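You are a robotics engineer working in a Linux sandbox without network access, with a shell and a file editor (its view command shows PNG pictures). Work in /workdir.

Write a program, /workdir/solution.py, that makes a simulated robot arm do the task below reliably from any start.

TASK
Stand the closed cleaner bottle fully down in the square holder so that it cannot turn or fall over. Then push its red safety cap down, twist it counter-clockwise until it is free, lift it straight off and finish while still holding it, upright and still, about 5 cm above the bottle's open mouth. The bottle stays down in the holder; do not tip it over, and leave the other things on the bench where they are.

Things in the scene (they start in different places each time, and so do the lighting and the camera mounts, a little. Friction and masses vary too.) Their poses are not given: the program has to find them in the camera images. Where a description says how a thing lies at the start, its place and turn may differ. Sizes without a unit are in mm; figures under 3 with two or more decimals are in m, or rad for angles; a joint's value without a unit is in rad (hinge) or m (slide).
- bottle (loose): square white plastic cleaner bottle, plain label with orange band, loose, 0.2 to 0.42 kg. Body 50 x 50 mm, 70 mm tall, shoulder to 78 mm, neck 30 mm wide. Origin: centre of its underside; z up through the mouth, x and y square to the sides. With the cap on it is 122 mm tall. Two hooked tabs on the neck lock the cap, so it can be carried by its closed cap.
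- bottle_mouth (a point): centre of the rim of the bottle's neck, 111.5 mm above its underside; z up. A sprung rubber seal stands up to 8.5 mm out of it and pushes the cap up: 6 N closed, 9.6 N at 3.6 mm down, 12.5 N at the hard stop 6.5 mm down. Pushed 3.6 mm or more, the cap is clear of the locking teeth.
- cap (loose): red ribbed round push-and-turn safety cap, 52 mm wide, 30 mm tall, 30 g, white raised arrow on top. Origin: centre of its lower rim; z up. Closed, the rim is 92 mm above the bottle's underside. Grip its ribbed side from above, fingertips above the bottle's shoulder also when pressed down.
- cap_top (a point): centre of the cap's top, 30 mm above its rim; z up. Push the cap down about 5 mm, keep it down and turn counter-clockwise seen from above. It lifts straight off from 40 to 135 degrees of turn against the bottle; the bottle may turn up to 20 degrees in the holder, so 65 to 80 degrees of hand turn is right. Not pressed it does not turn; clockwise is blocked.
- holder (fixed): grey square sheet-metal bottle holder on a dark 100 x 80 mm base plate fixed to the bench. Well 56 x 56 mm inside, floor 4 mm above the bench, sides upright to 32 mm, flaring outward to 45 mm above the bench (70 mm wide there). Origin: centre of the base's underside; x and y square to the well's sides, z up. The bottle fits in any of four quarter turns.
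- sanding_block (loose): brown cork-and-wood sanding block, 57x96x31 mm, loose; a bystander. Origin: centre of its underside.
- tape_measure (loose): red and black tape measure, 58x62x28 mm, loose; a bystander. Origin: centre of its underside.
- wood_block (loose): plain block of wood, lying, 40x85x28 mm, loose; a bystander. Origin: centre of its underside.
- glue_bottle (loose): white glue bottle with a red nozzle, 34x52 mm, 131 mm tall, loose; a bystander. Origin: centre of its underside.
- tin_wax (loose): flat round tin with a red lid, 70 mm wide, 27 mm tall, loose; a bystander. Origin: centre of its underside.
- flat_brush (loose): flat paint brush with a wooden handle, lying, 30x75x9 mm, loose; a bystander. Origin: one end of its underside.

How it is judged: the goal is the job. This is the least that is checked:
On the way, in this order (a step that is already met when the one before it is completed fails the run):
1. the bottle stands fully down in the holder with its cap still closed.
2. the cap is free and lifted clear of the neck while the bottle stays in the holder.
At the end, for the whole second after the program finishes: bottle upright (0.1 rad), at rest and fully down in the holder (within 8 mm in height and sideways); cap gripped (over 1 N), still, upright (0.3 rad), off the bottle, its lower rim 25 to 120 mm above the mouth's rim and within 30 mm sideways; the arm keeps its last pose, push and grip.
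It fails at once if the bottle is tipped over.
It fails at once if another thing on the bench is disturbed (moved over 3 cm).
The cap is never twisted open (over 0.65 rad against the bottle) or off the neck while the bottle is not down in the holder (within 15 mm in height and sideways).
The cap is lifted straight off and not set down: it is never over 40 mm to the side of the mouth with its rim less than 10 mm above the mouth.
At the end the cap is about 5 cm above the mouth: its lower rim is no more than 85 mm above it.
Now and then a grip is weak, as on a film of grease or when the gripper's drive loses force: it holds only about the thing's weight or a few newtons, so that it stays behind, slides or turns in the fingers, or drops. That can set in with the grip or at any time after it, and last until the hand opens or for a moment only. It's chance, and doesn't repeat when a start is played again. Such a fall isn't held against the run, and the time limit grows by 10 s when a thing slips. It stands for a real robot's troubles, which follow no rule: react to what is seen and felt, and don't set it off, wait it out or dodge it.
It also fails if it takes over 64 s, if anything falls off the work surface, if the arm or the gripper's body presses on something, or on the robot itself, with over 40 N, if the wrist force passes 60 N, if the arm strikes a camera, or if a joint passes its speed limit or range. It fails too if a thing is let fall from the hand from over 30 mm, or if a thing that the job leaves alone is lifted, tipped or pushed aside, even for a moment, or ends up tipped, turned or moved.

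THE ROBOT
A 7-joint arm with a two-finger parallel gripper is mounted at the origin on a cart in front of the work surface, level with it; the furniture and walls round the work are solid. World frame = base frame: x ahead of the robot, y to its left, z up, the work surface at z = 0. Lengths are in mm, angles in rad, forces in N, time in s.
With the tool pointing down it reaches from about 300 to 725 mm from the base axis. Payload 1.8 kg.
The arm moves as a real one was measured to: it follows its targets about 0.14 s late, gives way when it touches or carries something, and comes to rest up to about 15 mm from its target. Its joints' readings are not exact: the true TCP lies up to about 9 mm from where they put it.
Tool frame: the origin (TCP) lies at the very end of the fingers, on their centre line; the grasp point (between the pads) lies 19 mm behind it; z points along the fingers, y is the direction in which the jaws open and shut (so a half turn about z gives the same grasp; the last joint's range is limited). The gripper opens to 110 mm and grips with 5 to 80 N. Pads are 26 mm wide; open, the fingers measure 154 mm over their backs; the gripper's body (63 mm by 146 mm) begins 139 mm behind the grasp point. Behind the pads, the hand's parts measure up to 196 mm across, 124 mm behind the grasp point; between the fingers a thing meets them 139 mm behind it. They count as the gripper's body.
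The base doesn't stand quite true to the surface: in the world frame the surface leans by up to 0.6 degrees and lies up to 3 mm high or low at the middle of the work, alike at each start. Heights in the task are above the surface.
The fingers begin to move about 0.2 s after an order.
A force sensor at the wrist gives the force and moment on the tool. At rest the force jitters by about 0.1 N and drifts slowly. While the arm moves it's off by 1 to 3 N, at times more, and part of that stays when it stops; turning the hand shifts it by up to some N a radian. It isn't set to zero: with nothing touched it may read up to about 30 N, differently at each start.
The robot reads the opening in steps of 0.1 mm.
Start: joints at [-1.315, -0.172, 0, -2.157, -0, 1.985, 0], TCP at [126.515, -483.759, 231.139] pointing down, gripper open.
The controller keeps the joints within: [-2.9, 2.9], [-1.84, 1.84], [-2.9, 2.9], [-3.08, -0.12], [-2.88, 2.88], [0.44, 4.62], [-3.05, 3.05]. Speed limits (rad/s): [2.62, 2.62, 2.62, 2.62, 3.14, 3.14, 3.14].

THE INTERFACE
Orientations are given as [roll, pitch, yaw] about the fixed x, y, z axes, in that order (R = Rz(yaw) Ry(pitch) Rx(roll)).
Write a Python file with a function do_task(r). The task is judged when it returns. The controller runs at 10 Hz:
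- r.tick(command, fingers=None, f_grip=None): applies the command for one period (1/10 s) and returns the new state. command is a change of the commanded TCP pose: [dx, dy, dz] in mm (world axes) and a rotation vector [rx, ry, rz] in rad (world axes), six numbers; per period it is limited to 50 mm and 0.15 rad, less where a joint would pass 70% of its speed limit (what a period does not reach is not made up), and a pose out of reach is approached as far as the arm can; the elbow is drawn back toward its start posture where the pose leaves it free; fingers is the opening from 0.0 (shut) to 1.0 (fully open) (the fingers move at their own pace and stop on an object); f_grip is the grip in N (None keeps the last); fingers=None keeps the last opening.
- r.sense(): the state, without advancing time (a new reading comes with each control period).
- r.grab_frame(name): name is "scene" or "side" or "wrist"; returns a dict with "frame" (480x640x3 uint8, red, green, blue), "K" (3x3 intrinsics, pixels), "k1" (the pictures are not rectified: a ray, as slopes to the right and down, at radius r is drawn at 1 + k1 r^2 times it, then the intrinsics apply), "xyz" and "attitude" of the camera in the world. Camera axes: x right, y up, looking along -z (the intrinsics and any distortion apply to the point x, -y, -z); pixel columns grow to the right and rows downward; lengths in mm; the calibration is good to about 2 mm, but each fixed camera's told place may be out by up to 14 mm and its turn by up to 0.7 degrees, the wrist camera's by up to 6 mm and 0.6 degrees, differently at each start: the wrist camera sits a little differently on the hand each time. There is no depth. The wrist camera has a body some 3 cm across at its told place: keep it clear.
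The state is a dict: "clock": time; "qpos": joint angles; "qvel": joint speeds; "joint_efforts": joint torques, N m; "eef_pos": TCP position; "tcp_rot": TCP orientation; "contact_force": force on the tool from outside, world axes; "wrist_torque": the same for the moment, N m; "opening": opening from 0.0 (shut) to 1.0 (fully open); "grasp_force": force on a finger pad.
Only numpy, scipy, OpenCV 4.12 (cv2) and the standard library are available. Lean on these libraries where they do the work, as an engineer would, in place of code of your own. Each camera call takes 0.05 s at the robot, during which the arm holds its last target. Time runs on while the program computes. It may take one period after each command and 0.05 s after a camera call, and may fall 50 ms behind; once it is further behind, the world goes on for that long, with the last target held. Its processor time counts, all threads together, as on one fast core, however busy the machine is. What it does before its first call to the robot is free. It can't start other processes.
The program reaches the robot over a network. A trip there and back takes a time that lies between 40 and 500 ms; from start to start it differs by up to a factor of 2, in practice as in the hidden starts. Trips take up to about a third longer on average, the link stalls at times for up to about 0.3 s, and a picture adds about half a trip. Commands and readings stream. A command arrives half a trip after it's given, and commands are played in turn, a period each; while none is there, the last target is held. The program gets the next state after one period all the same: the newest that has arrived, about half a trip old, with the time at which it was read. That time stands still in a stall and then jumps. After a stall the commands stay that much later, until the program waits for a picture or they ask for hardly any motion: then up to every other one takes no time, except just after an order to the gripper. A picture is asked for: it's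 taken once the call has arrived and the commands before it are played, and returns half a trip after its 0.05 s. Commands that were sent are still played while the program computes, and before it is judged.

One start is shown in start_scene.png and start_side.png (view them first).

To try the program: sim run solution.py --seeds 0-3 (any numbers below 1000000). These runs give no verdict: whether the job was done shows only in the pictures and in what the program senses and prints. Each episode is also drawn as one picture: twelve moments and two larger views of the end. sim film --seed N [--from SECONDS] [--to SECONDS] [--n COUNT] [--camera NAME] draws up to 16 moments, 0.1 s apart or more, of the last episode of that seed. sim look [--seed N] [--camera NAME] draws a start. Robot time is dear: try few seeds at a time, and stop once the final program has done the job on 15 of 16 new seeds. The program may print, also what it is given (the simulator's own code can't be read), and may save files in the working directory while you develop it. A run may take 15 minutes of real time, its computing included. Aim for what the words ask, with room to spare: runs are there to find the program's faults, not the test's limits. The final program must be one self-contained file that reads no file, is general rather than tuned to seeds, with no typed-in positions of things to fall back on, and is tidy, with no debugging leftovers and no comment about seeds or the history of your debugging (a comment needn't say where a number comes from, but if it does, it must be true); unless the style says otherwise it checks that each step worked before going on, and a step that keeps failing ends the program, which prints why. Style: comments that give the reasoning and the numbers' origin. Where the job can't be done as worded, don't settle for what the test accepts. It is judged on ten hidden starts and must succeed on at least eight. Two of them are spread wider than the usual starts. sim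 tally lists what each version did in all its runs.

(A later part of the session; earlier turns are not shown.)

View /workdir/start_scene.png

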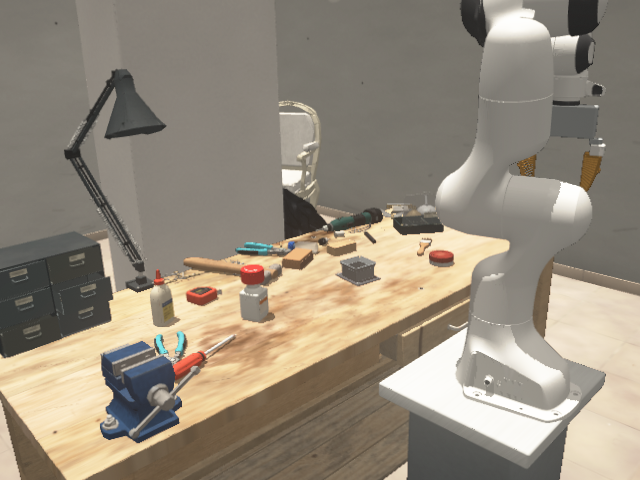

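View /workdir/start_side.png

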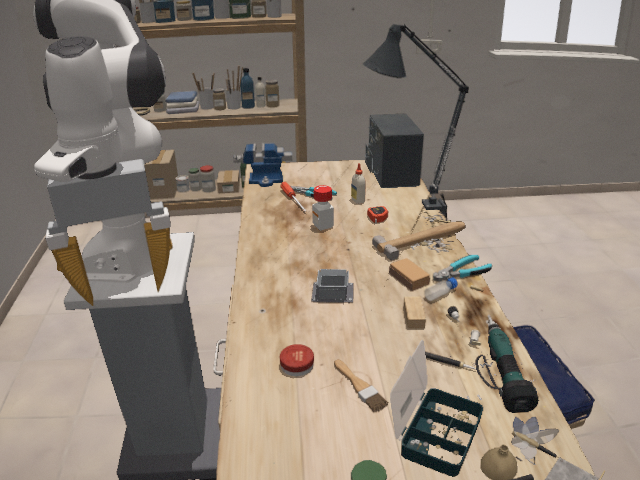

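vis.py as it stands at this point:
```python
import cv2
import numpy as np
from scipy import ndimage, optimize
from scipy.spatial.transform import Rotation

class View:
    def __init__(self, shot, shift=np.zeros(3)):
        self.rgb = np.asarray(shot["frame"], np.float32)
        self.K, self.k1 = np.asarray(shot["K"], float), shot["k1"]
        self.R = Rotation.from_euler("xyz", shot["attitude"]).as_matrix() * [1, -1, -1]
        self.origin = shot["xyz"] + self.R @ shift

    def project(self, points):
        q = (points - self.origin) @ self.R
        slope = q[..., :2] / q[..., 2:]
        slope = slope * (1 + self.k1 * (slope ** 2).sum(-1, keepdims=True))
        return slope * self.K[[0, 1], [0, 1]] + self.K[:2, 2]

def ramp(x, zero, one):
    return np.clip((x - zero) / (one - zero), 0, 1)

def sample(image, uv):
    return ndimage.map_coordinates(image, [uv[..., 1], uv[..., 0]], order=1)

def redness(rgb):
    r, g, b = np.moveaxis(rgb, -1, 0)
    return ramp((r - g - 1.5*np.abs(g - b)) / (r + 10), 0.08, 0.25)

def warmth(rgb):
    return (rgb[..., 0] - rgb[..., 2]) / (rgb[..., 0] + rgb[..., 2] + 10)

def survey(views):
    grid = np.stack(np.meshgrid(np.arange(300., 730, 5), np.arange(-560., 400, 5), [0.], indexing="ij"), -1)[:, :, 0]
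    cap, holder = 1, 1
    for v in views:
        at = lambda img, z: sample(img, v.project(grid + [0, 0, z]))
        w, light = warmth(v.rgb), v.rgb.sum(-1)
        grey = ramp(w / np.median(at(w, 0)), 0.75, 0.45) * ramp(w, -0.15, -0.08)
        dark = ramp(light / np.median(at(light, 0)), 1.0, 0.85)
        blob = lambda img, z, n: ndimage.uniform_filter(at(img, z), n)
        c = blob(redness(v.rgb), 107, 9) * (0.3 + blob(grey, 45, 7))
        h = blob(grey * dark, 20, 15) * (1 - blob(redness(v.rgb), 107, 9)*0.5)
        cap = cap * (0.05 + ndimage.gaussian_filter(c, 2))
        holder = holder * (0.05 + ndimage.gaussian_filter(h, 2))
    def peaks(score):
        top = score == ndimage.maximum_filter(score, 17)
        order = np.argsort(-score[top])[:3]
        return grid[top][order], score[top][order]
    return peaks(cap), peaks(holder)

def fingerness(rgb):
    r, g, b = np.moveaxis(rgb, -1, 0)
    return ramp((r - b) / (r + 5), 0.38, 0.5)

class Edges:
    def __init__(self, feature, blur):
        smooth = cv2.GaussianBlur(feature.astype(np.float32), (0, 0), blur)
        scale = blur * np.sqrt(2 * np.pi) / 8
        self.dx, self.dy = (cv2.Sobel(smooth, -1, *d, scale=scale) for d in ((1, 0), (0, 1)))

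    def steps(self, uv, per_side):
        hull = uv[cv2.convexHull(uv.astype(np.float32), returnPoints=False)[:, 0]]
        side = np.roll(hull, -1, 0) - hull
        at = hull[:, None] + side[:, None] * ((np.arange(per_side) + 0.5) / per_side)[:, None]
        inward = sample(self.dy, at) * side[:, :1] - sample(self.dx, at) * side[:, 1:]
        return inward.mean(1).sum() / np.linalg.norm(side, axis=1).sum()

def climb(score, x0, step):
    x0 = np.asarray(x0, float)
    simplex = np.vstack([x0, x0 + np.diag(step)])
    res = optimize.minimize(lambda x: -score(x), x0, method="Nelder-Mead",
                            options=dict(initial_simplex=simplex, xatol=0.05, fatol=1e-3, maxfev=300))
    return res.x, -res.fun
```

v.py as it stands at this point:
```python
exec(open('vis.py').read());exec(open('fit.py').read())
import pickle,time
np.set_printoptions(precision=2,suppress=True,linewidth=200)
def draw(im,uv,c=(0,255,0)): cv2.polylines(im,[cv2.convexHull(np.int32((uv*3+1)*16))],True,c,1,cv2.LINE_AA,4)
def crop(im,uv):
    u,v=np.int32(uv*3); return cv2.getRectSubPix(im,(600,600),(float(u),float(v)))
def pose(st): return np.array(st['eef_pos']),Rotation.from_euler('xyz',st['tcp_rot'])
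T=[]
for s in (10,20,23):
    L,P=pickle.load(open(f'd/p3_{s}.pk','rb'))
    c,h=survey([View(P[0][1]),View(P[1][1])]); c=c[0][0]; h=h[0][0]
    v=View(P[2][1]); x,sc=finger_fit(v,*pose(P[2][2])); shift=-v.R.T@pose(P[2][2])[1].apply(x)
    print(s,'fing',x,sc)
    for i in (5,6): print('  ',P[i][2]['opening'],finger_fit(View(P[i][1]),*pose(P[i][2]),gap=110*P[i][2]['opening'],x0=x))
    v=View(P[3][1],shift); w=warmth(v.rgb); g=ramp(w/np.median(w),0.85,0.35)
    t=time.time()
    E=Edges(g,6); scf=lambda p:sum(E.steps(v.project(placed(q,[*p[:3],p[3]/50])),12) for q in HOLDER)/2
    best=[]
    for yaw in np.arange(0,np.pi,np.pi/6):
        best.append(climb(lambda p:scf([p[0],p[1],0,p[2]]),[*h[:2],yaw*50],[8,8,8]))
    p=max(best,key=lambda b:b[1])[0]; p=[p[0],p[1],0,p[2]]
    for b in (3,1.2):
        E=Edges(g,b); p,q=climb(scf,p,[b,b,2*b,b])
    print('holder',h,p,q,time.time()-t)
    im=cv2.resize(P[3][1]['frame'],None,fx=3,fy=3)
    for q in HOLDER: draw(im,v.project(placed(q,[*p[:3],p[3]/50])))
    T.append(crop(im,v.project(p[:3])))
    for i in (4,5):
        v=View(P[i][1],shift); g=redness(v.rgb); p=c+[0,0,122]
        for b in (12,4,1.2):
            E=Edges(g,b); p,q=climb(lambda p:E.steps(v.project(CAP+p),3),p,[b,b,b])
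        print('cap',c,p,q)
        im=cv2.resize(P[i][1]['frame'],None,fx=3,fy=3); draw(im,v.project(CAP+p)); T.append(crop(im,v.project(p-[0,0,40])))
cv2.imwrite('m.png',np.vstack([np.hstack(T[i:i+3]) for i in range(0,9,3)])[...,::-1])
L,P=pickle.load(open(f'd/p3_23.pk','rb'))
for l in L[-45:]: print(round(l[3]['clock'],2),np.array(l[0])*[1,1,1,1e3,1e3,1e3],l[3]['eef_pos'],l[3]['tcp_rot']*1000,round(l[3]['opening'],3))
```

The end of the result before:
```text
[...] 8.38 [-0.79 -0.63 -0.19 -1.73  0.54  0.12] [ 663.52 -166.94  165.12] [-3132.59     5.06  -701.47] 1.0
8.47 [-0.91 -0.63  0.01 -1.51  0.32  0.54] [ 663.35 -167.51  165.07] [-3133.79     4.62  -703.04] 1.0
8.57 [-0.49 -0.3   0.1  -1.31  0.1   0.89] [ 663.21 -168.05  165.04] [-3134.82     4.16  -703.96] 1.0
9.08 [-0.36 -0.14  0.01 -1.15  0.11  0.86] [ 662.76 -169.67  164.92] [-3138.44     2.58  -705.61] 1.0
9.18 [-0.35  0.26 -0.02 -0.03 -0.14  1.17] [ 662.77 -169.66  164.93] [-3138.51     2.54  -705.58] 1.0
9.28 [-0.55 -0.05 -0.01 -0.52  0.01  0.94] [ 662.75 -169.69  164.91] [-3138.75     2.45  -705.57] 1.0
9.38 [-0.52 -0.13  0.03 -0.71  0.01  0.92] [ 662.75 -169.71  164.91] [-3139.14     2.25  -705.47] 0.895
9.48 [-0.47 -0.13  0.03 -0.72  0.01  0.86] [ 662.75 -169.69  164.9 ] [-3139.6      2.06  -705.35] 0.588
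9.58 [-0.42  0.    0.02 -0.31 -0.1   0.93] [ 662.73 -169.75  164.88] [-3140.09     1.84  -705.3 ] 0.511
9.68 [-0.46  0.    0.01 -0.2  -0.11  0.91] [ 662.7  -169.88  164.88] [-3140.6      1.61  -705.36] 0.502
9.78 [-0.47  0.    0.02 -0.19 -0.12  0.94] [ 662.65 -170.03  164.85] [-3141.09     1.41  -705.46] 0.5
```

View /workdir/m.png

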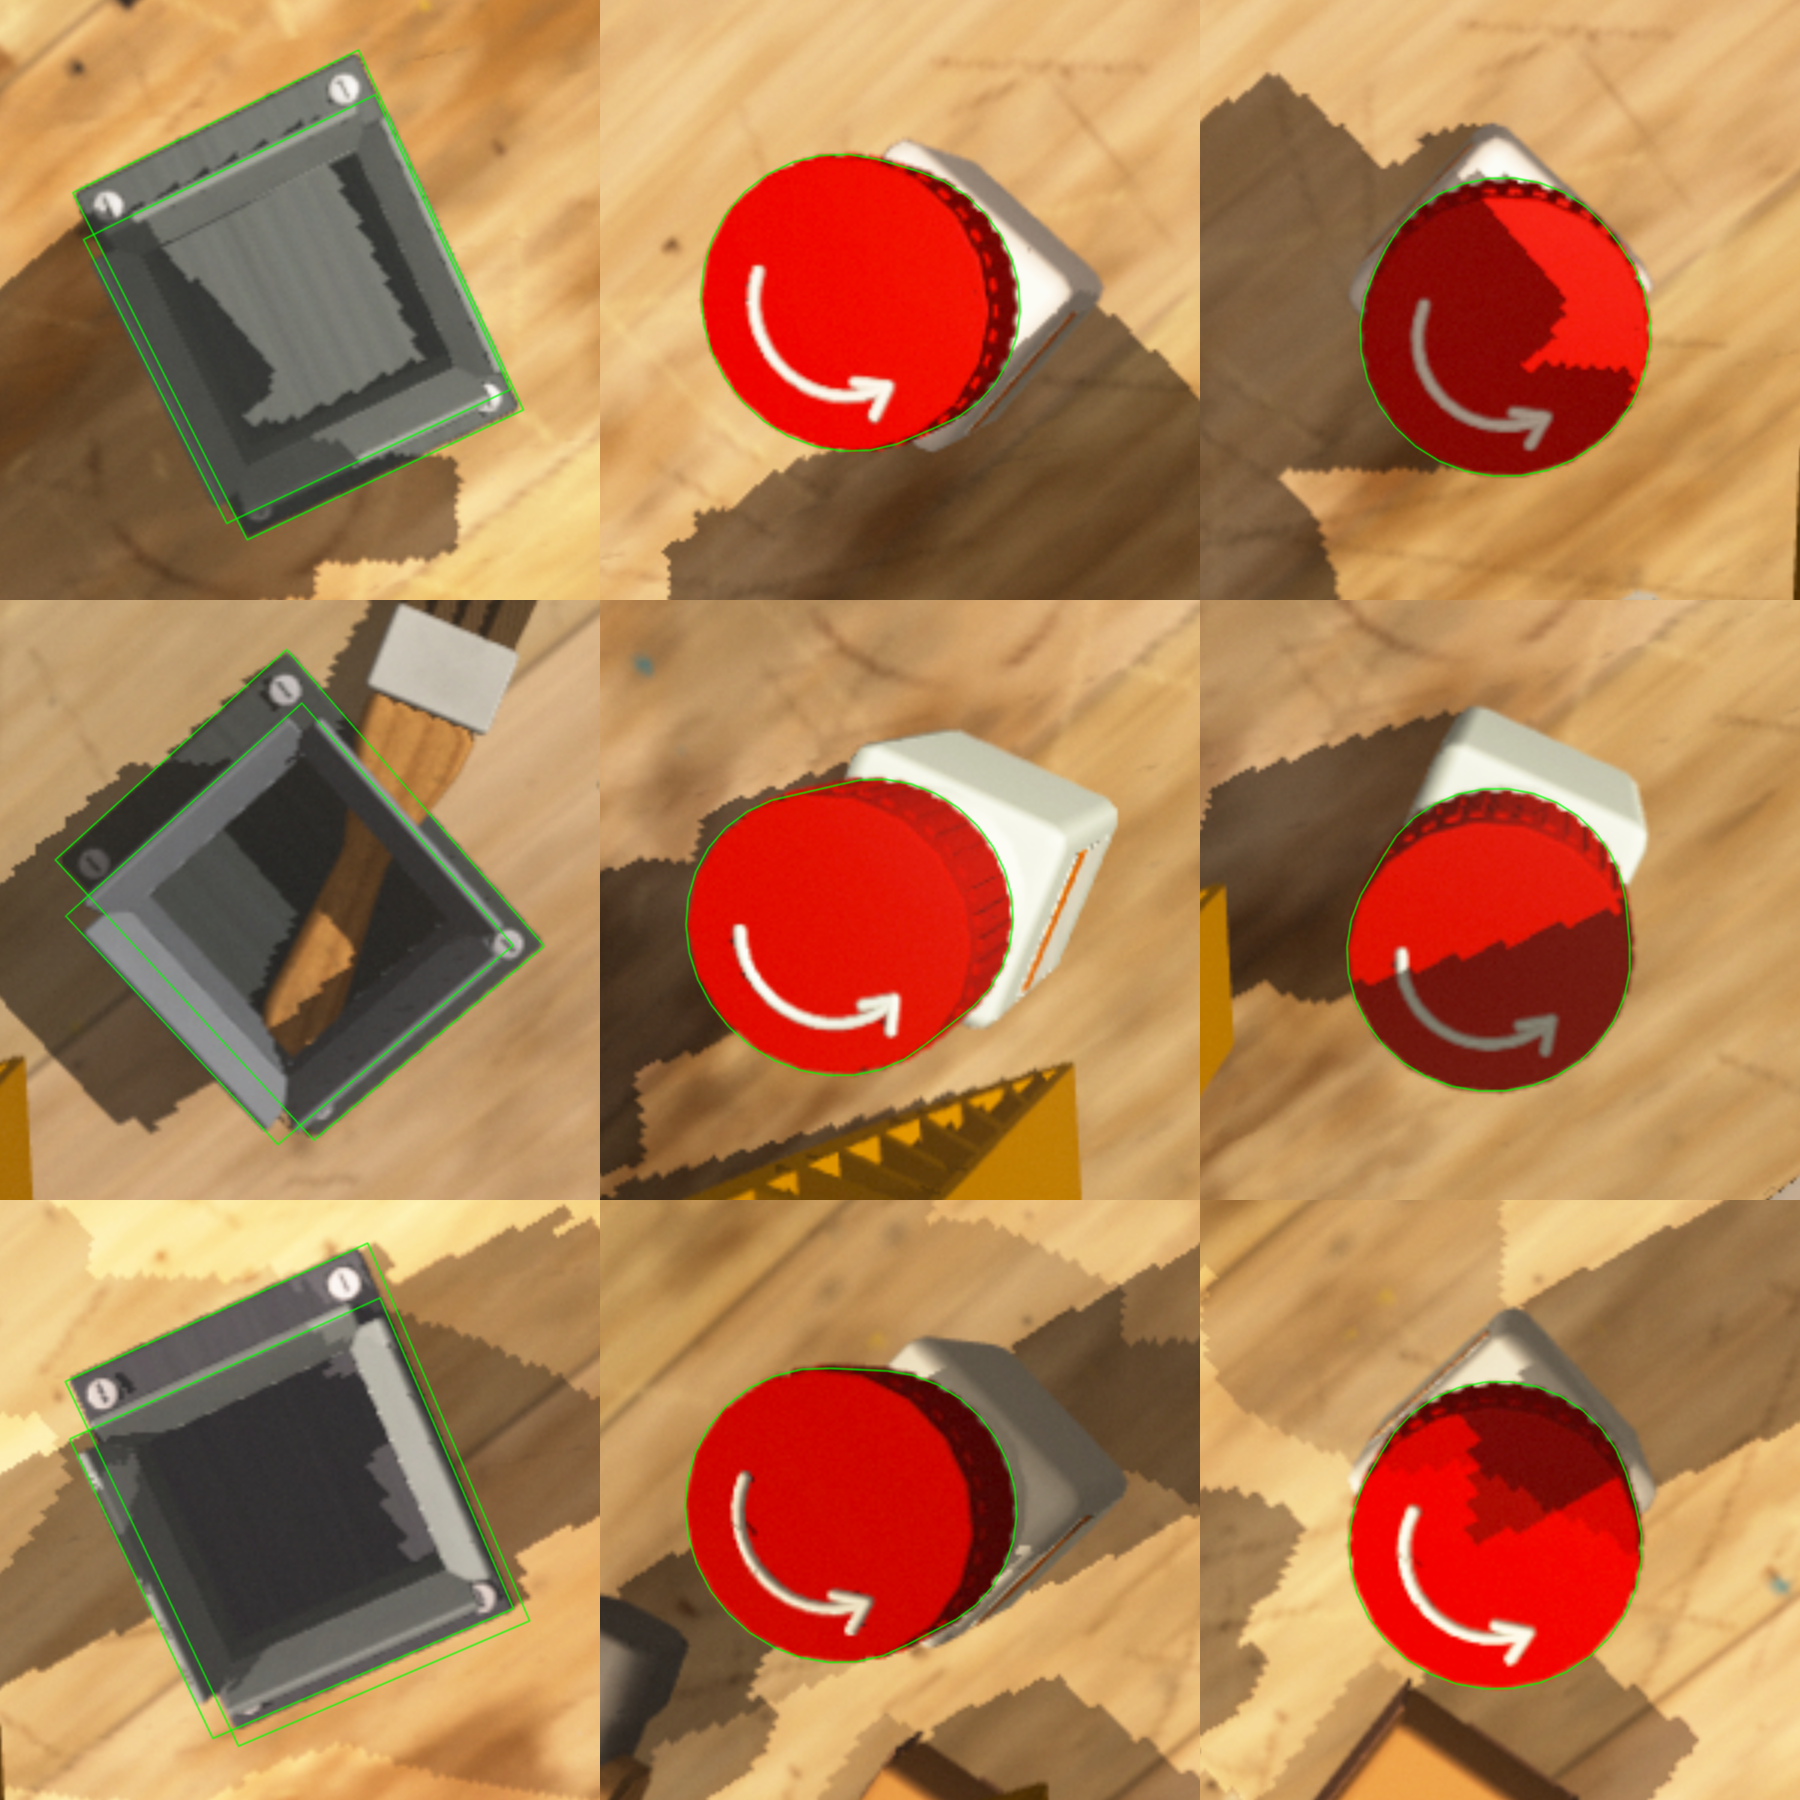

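```bash
cd /workdir; cat > solution.py <<'E'
"""Stand the cleaner bottle in its holder, then push, twist and lift off its safety cap.

The fixed cameras only say roughly where to look. Every measurement that the hand acts on comes
from the wrist camera, close up and referred to the fingertips in its own picture, so that the
errors of the camera mount and of the joint readings cancel. Units: mm, rad, N, s.
"""
from collections import namedtuple

import cv2
import numpy as np
from scipy import ndimage, optimize
from scipy.spatial.transform import Rotation

# Sizes from the task description.
CAP_RADIUS, CAP_HEIGHT = 26.0, 30.0
BOTTLE_HEIGHT, MOUTH_HEIGHT, BODY_HEIGHT = 122.0, 111.5, 70.0
WELL_FLOOR, HOLDER_HEIGHT = 4.0, 45.0
STROKE = 110.0

GRIP_DEPTH = 29.0
GRIP_FORCE = 50.0
OPEN = 84 / STROKE
HOVER = 165.0
PICK_YAW, TWIST_YAW = -0.7, -1.2
PRESS = 5.3
TWIST = np.radians(75)
TRIES = 4

UP = np.array([0.0, 0.0, 1.0])


class Setback(Exception):
    """A step did not work, but may be tried again."""


class Failure(Exception):
    """The job cannot go on."""


def wrap(angle, period=2 * np.pi):
    return (angle + period / 2) % period - period / 2


def turned(points, yaw):
    return Rotation.from_euler("z", yaw).apply(points)


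# ---------------------------------------------------------------- shapes

def prism(outline, z0, z1):
    return np.array([[x, y, z] for z in (z0, z1) for x, y in outline], float)


def bevelled(a, b, cut):
    """Outline of a 2a x 2b rectangle with its corners cut off."""
    return [(sx * x, sy * y) for sx in (-1, 1) for sy in (-1, 1) for x, y in ((a, b - cut), (a - cut, b))]


CAP = prism([(CAP_RADIUS * np.cos(a), CAP_RADIUS * np.sin(a)) for a in np.arange(32) * np.pi / 16], -CAP_HEIGHT, 0)
BODY = prism(bevelled(25, 25, 3), 1 - BOTTLE_HEIGHT, BODY_HEIGHT - BOTTLE_HEIGHT)
HOLDER = [prism(bevelled(50, 40, 1), 0, 3), prism(bevelled(36.5, 36.5, 7), HOLDER_HEIGHT - 1, HOLDER_HEIGHT)]
FINGERS = [np.array([[x, side * (STROKE / 2 + y), z] for x in (-13, 13) for y, z in ((0, 0), (0, -30), (14, -30))])
           for side in (-1, 1)]


# ---------------------------------------------------------------- vision

class View:
    """One picture and its camera. `shift` corrects the camera's told place, in its own axes."""

    def __init__(self, shot, shift=(0, 0, 0)):
        self.rgb = np.asarray(shot["frame"], np.float32)
        self.K, self.k1 = np.asarray(shot["K"], float), shot["k1"]
        # Columns: right, down and forward, in the world.
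        self.R = Rotation.from_euler("xyz", shot["attitude"]).as_matrix() * [1, -1, -1]
        self.origin = shot["xyz"] + self.R @ shift

    def project(self, points):
        q = (points - self.origin) @ self.R
        slope = q[..., :2] / q[..., 2:]
        slope = slope * (1 + self.k1 * (slope ** 2).sum(-1, keepdims=True))
        return slope * self.K.diagonal()[:2] + self.K[:2, 2]

    def sample(self, image, points):
        return sample(image, self.project(points))


def sample(image, uv):
    return ndimage.map_coordinates(image, [uv[..., 1], uv[..., 0]], order=1)


def ramp(x, zero, one):
    return np.clip((x - zero) / (one - zero), 0, 1)


def redness(rgb):
    """1 on pure red, 0 on orange and brown (green above blue); a ratio, so shadows do not count."""
    r, g, b = cv2.split(rgb)
    return ramp((r - g - 1.5 * np.abs(g - b)) / (r + 10), 0.08, 0.25)


def warmth(rgb):
    """High on wood, lit or shaded; near 0 on the grey holder and the white bottle."""
    r, _, b = cv2.split(rgb)
    return (r - b) / (r + b + 10)


def greyness(rgb):
    """Lack of warmth against the wood that fills most of a wrist picture, whatever the light's tint."""
    w = warmth(rgb)
    return ramp(w / np.median(w[::4, ::4]), 1.0, 0.2)


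class Edges:
    """Scores how well the outline of a model lies on the steps of a feature image."""

    def __init__(self, view, feature, blur):
        self.view = view
        smooth = cv2.GaussianBlur(feature, (0, 0), blur)
        scale = blur * np.sqrt(2 * np.pi) / 8  # a sharp step of 1 then scores 1
        self.dx, self.dy = (cv2.Sobel(smooth, -1, *d, scale=scale) for d in ((1, 0), (0, 1)))

    def score(self, parts, behind=(), per_side=10):
        """Mean inward step along the joint outline of convex `parts`, where `behind` does not hide it."""
        hulls = [self.hull(p) for p in (*parts, *behind)]
        along = ((np.arange(per_side) + 0.5) / per_side)[:, None]
        total, length = 0.0, 1e-9
        for corner, side in hulls[:len(parts)]:
            at = (corner[:, None] + side[:, None] * along).reshape(-1, 2)
            step = np.repeat(side, per_side, axis=0)
            for other, edge in hulls:
                if other is not corner:
                    rel = at[:, None] - other
                    shown = (edge[:, 0] * rel[..., 1] - edge[:, 1] * rel[..., 0]).min(1) < 0
                    at, step = at[shown], step[shown]
            total += sample(self.dy, at) @ step[:, 0] - sample(self.dx, at) @ step[:, 1]
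            length += np.hypot(*step.T).sum()
        return total / length

    def hull(self, points):
        uv = self.view.project(points)
        corner = uv[cv2.convexHull(uv.astype(np.float32), returnPoints=False)[:, 0]]
        return corner, np.roll(corner, -1, 0) - corner


def climb(score, start, step):
    """The local maximum of `score` near `start`, and its value."""
    start = np.asarray(start, float)
    simplex = np.vstack([start, start + np.diag(step)])
    best = optimize.minimize(lambda x: -score(x), start, method="Nelder-Mead",
                             options=dict(initial_simplex=simplex, xatol=0.1, fatol=2e-3, maxfev=200))
    return best.x, -best.fun


def lattice(*axes):
    return np.stack(np.meshgrid(*axes, indexing="ij"), -1).reshape(-1, len(axes)).astype(float)


def survey(views):
    """Likely places of the bottle and of the holder, best first, from the fixed cameras."""
    xs, ys = np.arange(300, 730, 5), np.arange(-560, 400, 5)
    grid = lattice(xs, ys, [0]).reshape(len(xs), len(ys), 3)
    bottle = holder = 1.0
    for view in views:
        def share(image, height, width):
            return ndimage.uniform_filter(view.sample(image, grid + height * UP), width // 5)

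        w, light = warmth(view.rgb), view.rgb.sum(-1)
        grey = ramp(w / np.median(view.sample(w, grid)), 0.75, 0.45) * ramp(w, -0.15, -0.08)
        dark = ramp(light / np.median(view.sample(light, grid)), 1.0, 0.85)
        red = share(redness(view.rgb), BOTTLE_HEIGHT - CAP_HEIGHT / 2, 45)
        bottle = bottle * (0.05 + ndimage.gaussian_filter(red * (0.3 + share(grey, 45, 35)), 2))
        holder = holder * (0.05 + ndimage.gaussian_filter(share(grey * dark, 20, 75) * (1 - red / 2), 2))

    def peaks(score):
        top = (score == ndimage.maximum_filter(score, 17)) & (score > 0.2 * score.max())
        return list(grid[top][np.argsort(-score[top])[:3]])

    return peaks(bottle), peaks(holder)


def fit_fingers(view, pos, rot):
    """The wrist camera's shift that puts the open fingers where it sees them."""
    feature = -np.log(view.rgb[..., 2] + 30)  # the orange fingers hold almost no blue
    fingers = [rot.apply(f) + pos for f in FINGERS]

    def score(shift):
        return edges.score([f - view.R @ shift for f in fingers])

    edges = Edges(view, feature, 4)
    shift = max(lattice(range(-9, 10, 3), range(-9, 10, 3), (-2, 4)), key=score)
    for blur in (3, 1.2):
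        edges = Edges(view, feature, blur)
        shift, quality = climb(score, shift, [blur / 2] * 3)
    if quality < 0.2 or np.abs(shift).max() > 14:
        raise Failure("the fingers are not where the wrist camera should see them")
    return shift


def fit_holder(view, guess):
    """The holder's origin and yaw near `guess`, or None."""
    feature = greyness(view.rgb)

    def score(x):  # yaw is scaled to mm at the plate's end, like the other unknowns
        return edges.score([turned(p, x[3] / 50) + x[:3] for p in HOLDER])

    near = guess + lattice(range(-44, 45, 4), range(-44, 45, 4), [HOLDER_HEIGHT / 2])
    width = int(85 * view.K[0, 0] / view.origin[2])
    centre = near[np.argmax(view.sample(cv2.blur(feature, (width, width)), near))]
    edges = Edges(view, feature, 5)
    flat = [climb(lambda x: score([x[0], x[1], 0, x[2]]), [*centre[:2], 50 * yaw], [5, 5, 5])
            for yaw in np.arange(6) * np.pi / 6]
    x = np.insert(max(flat, key=lambda fit: fit[1])[0], 2, 0)
    for blur in (2.5, 1.2):
        edges = Edges(view, feature, blur)
        x, quality = climb(score, x, [blur, blur, 2 * blur, blur])
    print("holder", x, quality)
    return (x[:3], x[3] / 50) if quality > 0.3 and abs(x[2]) < 25 else None


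Cap = namedtuple("Cap", "top arrow")


def fit_cap(view, guess, reach):
    """The upright cap within `reach` of `guess`, or None. Its apparent size gives its height."""
    feature = redness(view.rgb)

    def score(top):
        return edges.score([CAP + top], per_side=3)

    edges = Edges(view, feature, 7)
    offsets = np.linspace(-reach, reach, 1 + 2 * int(reach / 9))
    top = max(guess + lattice(offsets, offsets, [0]), key=score)
    for blur in (6, 1.2):
        edges = Edges(view, feature, blur)
        top, quality = climb(score, top, [blur, blur, 2 * blur])
    spots = lattice(np.arange(-22, 22.1, 0.5), np.arange(-22, 22.1, 0.5), [0])
    spots = spots[np.linalg.norm(spots, axis=1) < 22]
    pale = view.sample(view.rgb[..., 1] / (view.rgb[..., 0] + 1), top + spots)
    white = ramp(pale - np.median(pale), 0.2, 0.5)
    centre = white @ spots / (white.sum() + 1e-9)
    print("  cap", top, round(quality, 2), "arrow", round(white.mean(), 3), np.linalg.norm(centre).round(1), np.degrees(np.arctan2(centre[1], centre[0])).round(1))
    if quality < 0.45 or not 0.025 < white.mean() < 0.2 or np.linalg.norm(centre) < 7:
        return None
    return Cap(top, np.arctan2(centre[1], centre[0]))


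def fit_body(view, top):
    """Yaw (modulo a quarter turn) of the square body below the cap's top, and the fit's quality."""
    edges = Edges(view, greyness(view.rgb), 1.5)
    yaws = np.radians(np.arange(0, 90, 1.0))
    scores = [edges.score([turned(BODY, yaw) + top], behind=[CAP + top]) for yaw in yaws]
    return yaws[np.argmax(scores)], max(scores)


# ---------------------------------------------------------------- motion

def pointing_down(yaw):
    return Rotation.from_euler("xyz", [np.pi, 0, yaw])


class Arm:
    """Leads the downward-pointing hand along a reference [x, y, z, yaw]."""

    LAG = 5

    def __init__(self, robot):
        self.robot = robot
        self.state = robot.sense()
        self.ref = np.append(self.pos, self.state["tcp_rot"][2])
        self.trim = np.zeros(6)
        self.sent = self.pos, self.rot
        self.past = [(self.ref, self.trim)] * self.LAG
        self.fresh, self.speed = True, 0.0

    @property
    def pos(self):
        return np.array(self.state["eef_pos"], float)

    @property
    def rot(self):
        return Rotation.from_euler("xyz", self.state["tcp_rot"])

    @property
    def force(self):
        return np.array(self.state["contact_force"], float)

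    @property
    def gap(self):
        return self.state["opening"] * STROKE

    def error(self):
        return np.append(self.ref[:3] - self.pos, (pointing_down(self.ref[3]) * self.rot.inv()).as_rotvec())

    def step(self, ref=None, servo=1, **hand):
        """One control period. `servo` masks the axes (x, y, z, three rotations) that are trimmed."""
        if ref is not None:
            self.ref = np.array(ref, float)
        pos = self.ref[:3] + self.trim[:3]
        rot = Rotation.from_rotvec(self.trim[3:]) * pointing_down(self.ref[3])
        clock, was = self.state["clock"], self.pos
        self.state = self.robot.tick([*(pos - self.sent[0]), *(rot * self.sent[1].inv()).as_rotvec()], **hand)
        self.sent = pos, rot
        self.past = self.past[1:] + [(self.ref, self.trim)]
        self.fresh = self.state["clock"] > clock
        if not self.fresh:
            return
        self.speed = np.linalg.norm(self.pos - was) / (self.state["clock"] - clock)
        span = np.ptp([ref for ref, _ in self.past], axis=0)
        if span[:2].max() > 40:
            self.trim = self.trim * 0.85
            return
        quiet = np.array([*(span[:3] < 3), True, True, span[3] < 0.02])
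        wanted = self.error() + self.past[1][1]
        limit = np.array([20, 20, 20, 0.05, 0.05, 0.05])
        self.trim = np.clip(self.trim + 0.3 * quiet * servo * (wanted - self.trim), -limit, limit)

    def move(self, pos, yaw=None, speed=300.0, watch=None, **options):
        """A smooth straight move at a mean `speed`. It stops early, returning False, if `watch()` is true."""
        start = self.ref
        way = np.append(pos, start[3] if yaw is None else yaw) - start
        length = np.linalg.norm(way[:3])
        duration = max(length / speed, abs(way[3]) / 0.9, np.sqrt(6 * length / 1200))
        for u in np.linspace(0, 1, int(duration * 10) + 2)[1:]:
            self.step(start + u * u * (3 - 2 * u) * way, **options)
            if watch and watch():
                return False
        return True

    def wait(self, periods, **options):
        for _ in range(periods):
            self.step(**options)

    def settle(self, tolerance=1.2, periods=15, **options):
        for _ in range(periods):
            self.step(**options)
            error = np.abs(self.error()) * options.get("servo", 1)
            if self.fresh and self.speed < 4 * tolerance and error[:3].max() < tolerance \
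                    and error[3:].max() < tolerance / 80:
                return

    def mean_force(self, periods=3, **options):
        readings = []
        for _ in range(periods):
            self.step(**options)
            readings.append(self.force)
        return np.mean(readings, axis=0)


# ---------------------------------------------------------------- the job

class Job:
    def __init__(self, robot):
        self.robot = robot
        self.arm = Arm(robot)

    def say(self, text):
        print(f"{self.arm.state['clock']:5.1f} s  {text}")

    def run(self):
        arm = self.arm
        bottles, holders = self.survey()
        view = View(self.robot.grab_frame("wrist"))
        self.shift = fit_fingers(view, arm.pos, arm.rot)
        self.tcp_in_camera = (arm.pos - view.origin) @ view.R - self.shift
        self.find_holder(holders)
        cap = self.find_bottle(bottles)
        cap = self.pick(cap)
        self.insert()
        cap = self.release()
        self.open_cap(cap)

    def survey(self):
        return survey([View(self.robot.grab_frame(name)) for name in ("side", "scene")])

    def look(self):
        view = View(self.robot.grab_frame("wrist"), self.shift)
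        view.tcp = view.origin + view.R @ self.tcp_in_camera
        return view

    def find_holder(self, places):
        for place in places:
            self.arm.move(place + turned([-25, 0, HOVER], PICK_YAW), PICK_YAW, speed=350)
            self.arm.wait(3)
            found = fit_holder(self.look(), place)
            if found:
                self.holder, self.holder_yaw = found
                self.say(f"holder at {self.holder.round(1)}, turned {np.degrees(self.holder_yaw):.1f} deg")
                return
        raise Failure("the holder was not found")

    def find_bottle(self, places):
        for place in places:
            self.arm.move(place + turned([-40, -80, HOVER], PICK_YAW), PICK_YAW)
            self.arm.wait(3)
            view = self.look()
            cap = fit_cap(view, place + BOTTLE_HEIGHT * UP, 45)
            if cap and abs(cap.top[2] - BOTTLE_HEIGHT) < 25:
                yaw, quality = fit_body(view, cap.top)
                self.body_to_arrow = cap.arrow - yaw
                self.say(f"cap at {cap.top.round(1)}, bottle turned {np.degrees(yaw):.1f} deg q {quality:.2f} b2a {np.degrees(self.body_to_arrow) % 90:.1f}")
                return cap
        raise Failure("the bottle was not found")

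    def grip(self):
        arm = self.arm
        arm.step(fingers=0.0, f_grip=GRIP_FORCE, servo=0)
        for _ in range(15):
            gap = arm.gap
            arm.step(servo=0)
            if arm.fresh and arm.state["grasp_force"] > 1 and abs(arm.gap - gap) < 0.3:
                break
        self.say(f"grip {arm.gap:.1f} {arm.state['grasp_force']:.1f}")

    def pick(self, cap):
        arm = self.arm
        arm.move(cap.top + 35 * UP, fingers=OPEN)
        arm.settle(3)
        cap = fit_cap(self.look(), cap.top, 10)
        arm.move(cap.top - GRIP_DEPTH * UP, speed=70)
        arm.settle()
        self.seat_z = cap.top[2] + WELL_FLOOR
        self.grip()
        fit_cap(self.look(), cap.top, 0)
        arm.move(arm.ref[:3] + 15 * UP, speed=40)
        arm.wait(3)
        view = self.look()
        self.held = fit_cap(view, view.tcp + GRIP_DEPTH * UP, 0)
        self.say(f"lifted {self.held.top - view.tcp}")

    def aim(self, view, cap):
        turn = wrap(self.holder_yaw - (cap.arrow - self.body_to_arrow), np.pi / 2)
        return turn

    def insert(self):
        arm = self.arm
        turn = wrap(self.holder_yaw - (self.held.arrow - self.body_to_arrow), np.pi / 2)
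        z = self.seat_z - GRIP_DEPTH + 68
        arm.move([*arm.ref[:2], z], speed=100)
        arm.move([*self.holder[:2], z], arm.ref[3] + turn, speed=200)
        arm.settle(2.5)
        view = self.look()
        cap = fit_cap(view, view.tcp + GRIP_DEPTH * UP, 0)
        offset = cap.top - view.tcp
        turn = wrap(self.holder_yaw - (cap.arrow - self.body_to_arrow), np.pi / 2)
        self.say(f"over holder {offset} {turn} {arm.error()}")
        goal = np.array([*self.holder[:2], self.seat_z]) - offset
        arm.move(goal + 50 * UP, arm.state["tcp_rot"][2] + turn, speed=60)
        arm.settle(1.5)
        zero = arm.mean_force(2)
        self.say(f"descend {goal}")
        while arm.ref[2] > goal[2] - 10 and arm.force[2] - zero[2] < 7:
            arm.step(arm.ref - [0, 0, 3.5 if arm.ref[2] > goal[2] + 8 else 1.2, 0], servo=[0, 0, 0, 1, 1, 0])
        arm.wait(4, servo=0)
        self.say(f"down {arm.pos - goal} {arm.force - zero}")

    def release(self):
        arm = self.arm
        arm.wait(6, fingers=OPEN, servo=0)
        arm.move([*arm.pos[:2], self.seat_z - GRIP_DEPTH], TWIST_YAW)
        arm.settle(2)
        cap = fit_cap(self.look(), np.array([*self.holder[:2], self.seat_z]), 10)
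        self.say(f"released {cap.top - self.holder} {cap.top[2] - self.seat_z}")
        return cap

    def open_cap(self, cap):
        arm = self.arm
        arm.move(cap.top - GRIP_DEPTH * UP)
        arm.settle(1.0)
        zero = arm.mean_force(2)
        self.grip()
        view = self.look()
        c = fit_cap(view, cap.top, 0)
        z0 = arm.pos[2]
        self.say(f"gripped {c.top - view.tcp} {arm.force - zero}")
        while arm.force[2] - zero[2] < 15 and arm.ref[2] > z0 - 25:
            arm.step(arm.ref - [0, 0, 0.6, 0], servo=0)
        arm.wait(4, servo=0)
        view = self.look()
        c = fit_cap(view, cap.top, 0)
        self.say(f"pressed {c.top - view.tcp} {arm.force - zero} {arm.pos[2] - z0}")
        arm.move(arm.ref[:3], arm.ref[3] + TWIST, servo=0)
        arm.wait(5, servo=0)
        view = self.look()
        c = fit_cap(view, cap.top, 0)
        self.say(f"turned {c.top - view.tcp} {arm.force - zero} {arm.pos[2] - z0}")
        arm.move([*arm.ref[:2], z0 + 25], speed=25, servo=0)
        arm.move([*arm.ref[:2], z0 + 69.5], speed=60)
        arm.settle()
        view = self.look()
        c = fit_cap(view, view.tcp + GRIP_DEPTH * UP, 0)
        self.say(f"lifted {c.top - view.tcp} {arm.force - zero} {arm.pos[2] - z0}")
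        self.survey()


def do_task(r):
    np.set_printoptions(precision=2, suppress=True)
    try:
        Job(r).run()
    except Failure as reason:
        print("Stopped:", reason)
E
cat > v.py <<'E'
from solution import *
import pickle,time
np.set_printoptions(precision=2,suppress=True,linewidth=200)
def draw(im,uv,c=(0,255,0)): cv2.polylines(im,[cv2.convexHull(np.int32((uv*3+1)*16))],True,c,1,cv2.LINE_AA,4)
def crop(im,uv):
    u,v=np.int32(uv*3); return cv2.getRectSubPix(im,(600,600),(float(u),float(v)))
def pose(st): return np.array(st['eef_pos']),Rotation.from_euler('xyz',st['tcp_rot'])
for s in range(10,30):
    D=pickle.load(open(f'd/start{s}.pk','rb')); print(fit_fingers(View(D['wrist']),*pose(D['s0'])),end=' ')
T=[]
for s in (10,20,23):
    L,P=pickle.load(open(f'd/p3_{s}.pk','rb'))
    c,h=survey([View(P[0][1]),View(P[1][1])]); c=c[0]; h=h[0]
    shift=fit_fingers(View(P[2][1]),*pose(P[2][2]))
    v=View(P[3][1],shift); t=time.time(); p,y=fit_holder(v,h); print(time.time()-t)
    im=cv2.resize(P[3][1]['frame'],None,fx=3,fy=3)
    for q in HOLDER: draw(im,v.project(turned(q,y)+p))
    T.append(crop(im,v.project(p)))
    for i in (4,5):
        v=View(P[i][1],shift); t=time.time(); cap=fit_cap(v,c+[0,0,122],45); y,q=fit_body(v,cap.top); print(np.degrees(y),q,np.degrees(cap.arrow-y)%90,time.time()-t)
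        im=cv2.resize(P[i][1]['frame'],None,fx=3,fy=3); draw(im,v.project(turned(BODY,y)+cap.top)); T.append(crop(im,v.project(cap.top-[0,0,40])))
cv2.imwrite('m.png',np.vstack([np.hstack(T[i:i+3]) for i in range(0,9,3)])[...,::-1])
E
python3 v.py
```

View /workdir/m.png

```text
[ 5.52 -1.57 -1.54] [-0.96 -3.16 -0.54] [2.34 1.72 6.39] [-2.    0.49  5.04] [ 0.38 -1.57  2.63] [7.23 0.13 6.05] [ 2.2  -3.14  4.58] [2.16 3.22 6.82] [ 0.65 -3.51  5.47] [4.76 0.01 1.79] [1.4  0.26 4.54] [0.69 2.46 4.33] [ 0.38 -0.2  -0.05] [ 0.6  -2.14  6.92] [6.22 6.15 1.34] [ 5.61 -1.32  1.89] [ 3.2  -4.17  2.7 ] [-2.68  2.07  0.83] [3.78 4.73 0.74] [ 0.87 -2.66  4.15] holder [508.28  16.53   4.51 145.12] 0.6937578420387203
0.20468592643737793
  cap [ 457.37 -289.34  127.09] 0.78 arrow 0.085 12.0 107.4
6.000000000000001 0.41067089543650487 11.386286752889362 0.08283066749572754
  cap [ 458.67 -289.01  127.94] 0.8 arrow 0.082 12.0 111.9
8.0 0.31076651279623085 13.861472902196468 0.07891201972961426
holder [ 576.37 -385.      5.92  158.07] 0.6104616577887966
0.23552489280700684
  cap [416.57  97.01 125.48] 0.74 arrow 0.088 11.7 127.6
21.0 0.5146177619810457 16.623287060834514 0.07822608947753906
  cap [416.64  97.16 123.88] 0.76 arrow 0.084 12.3 128.9
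27.0 0.578691706341631 11.874197693192428 0.08038783073425293
holder [618.8  205.95   2.82 143.53] 0.6722544512426858
0.21538209915161133
  cap [ 673.4  -168.62  125.53] 0.78 arrow 0.084 12.1 103.0
0.0 0.4322243916701996 13.01451221184334 0.08238339424133301
  cap [ 673.17 -167.92  126.17] 0.79 arrow 0.087 12.2 105.0
1.0 0.38466812232689673 14.01685783384626 0.07919979095458984
```

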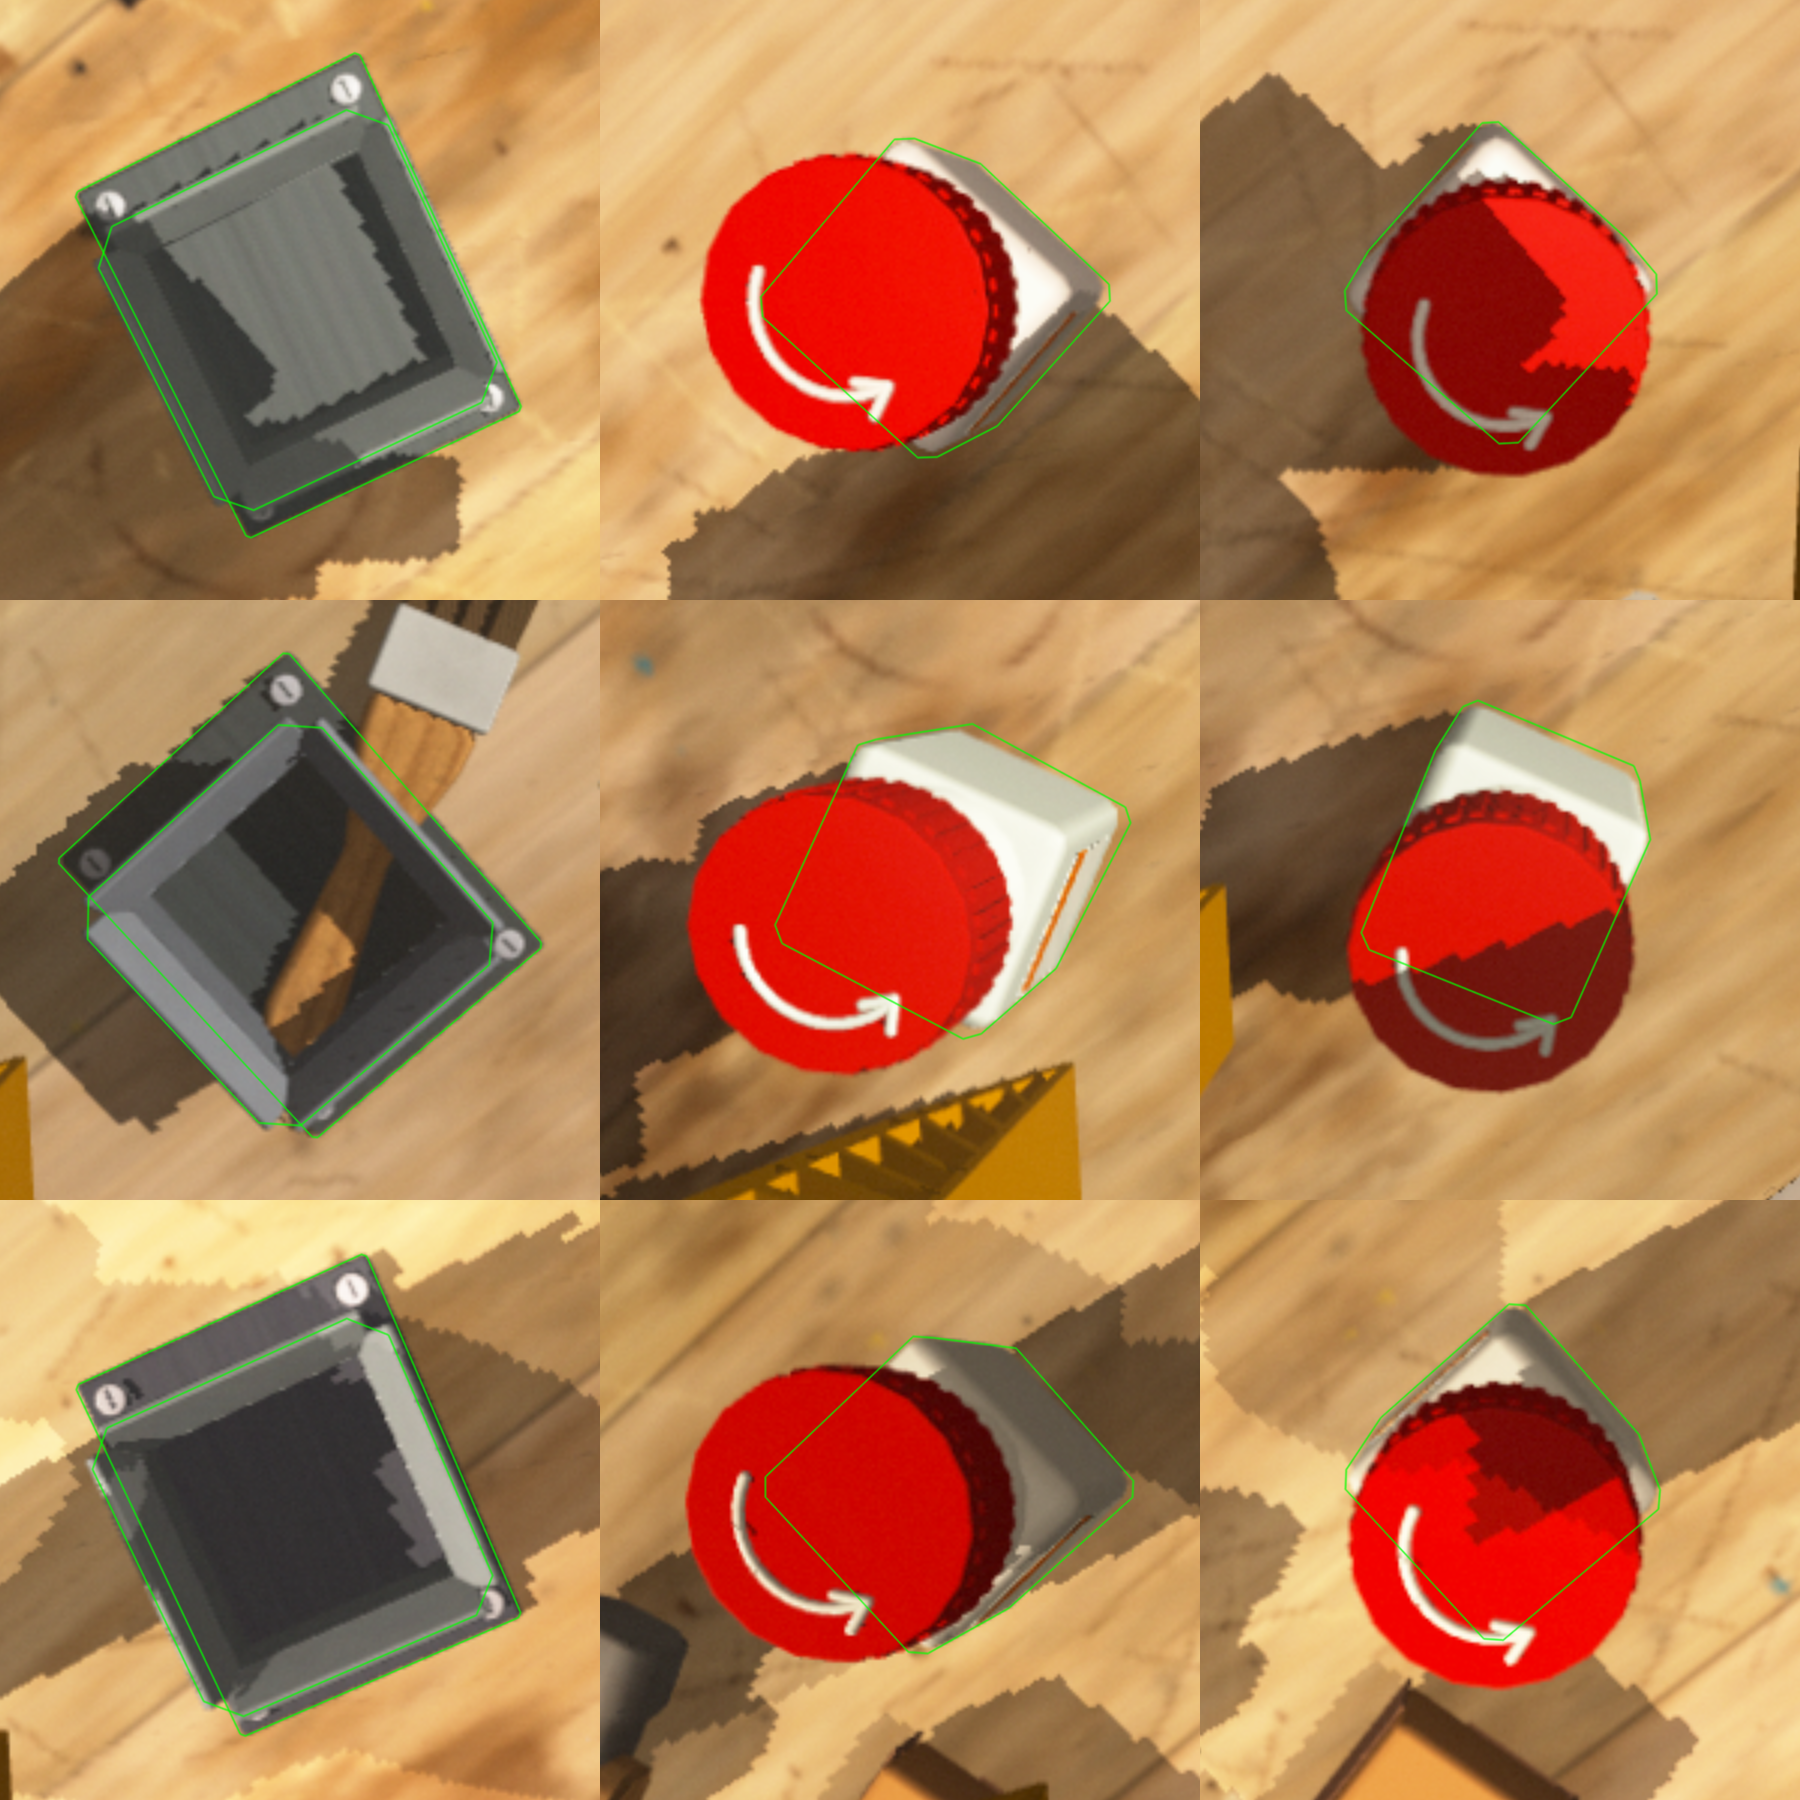

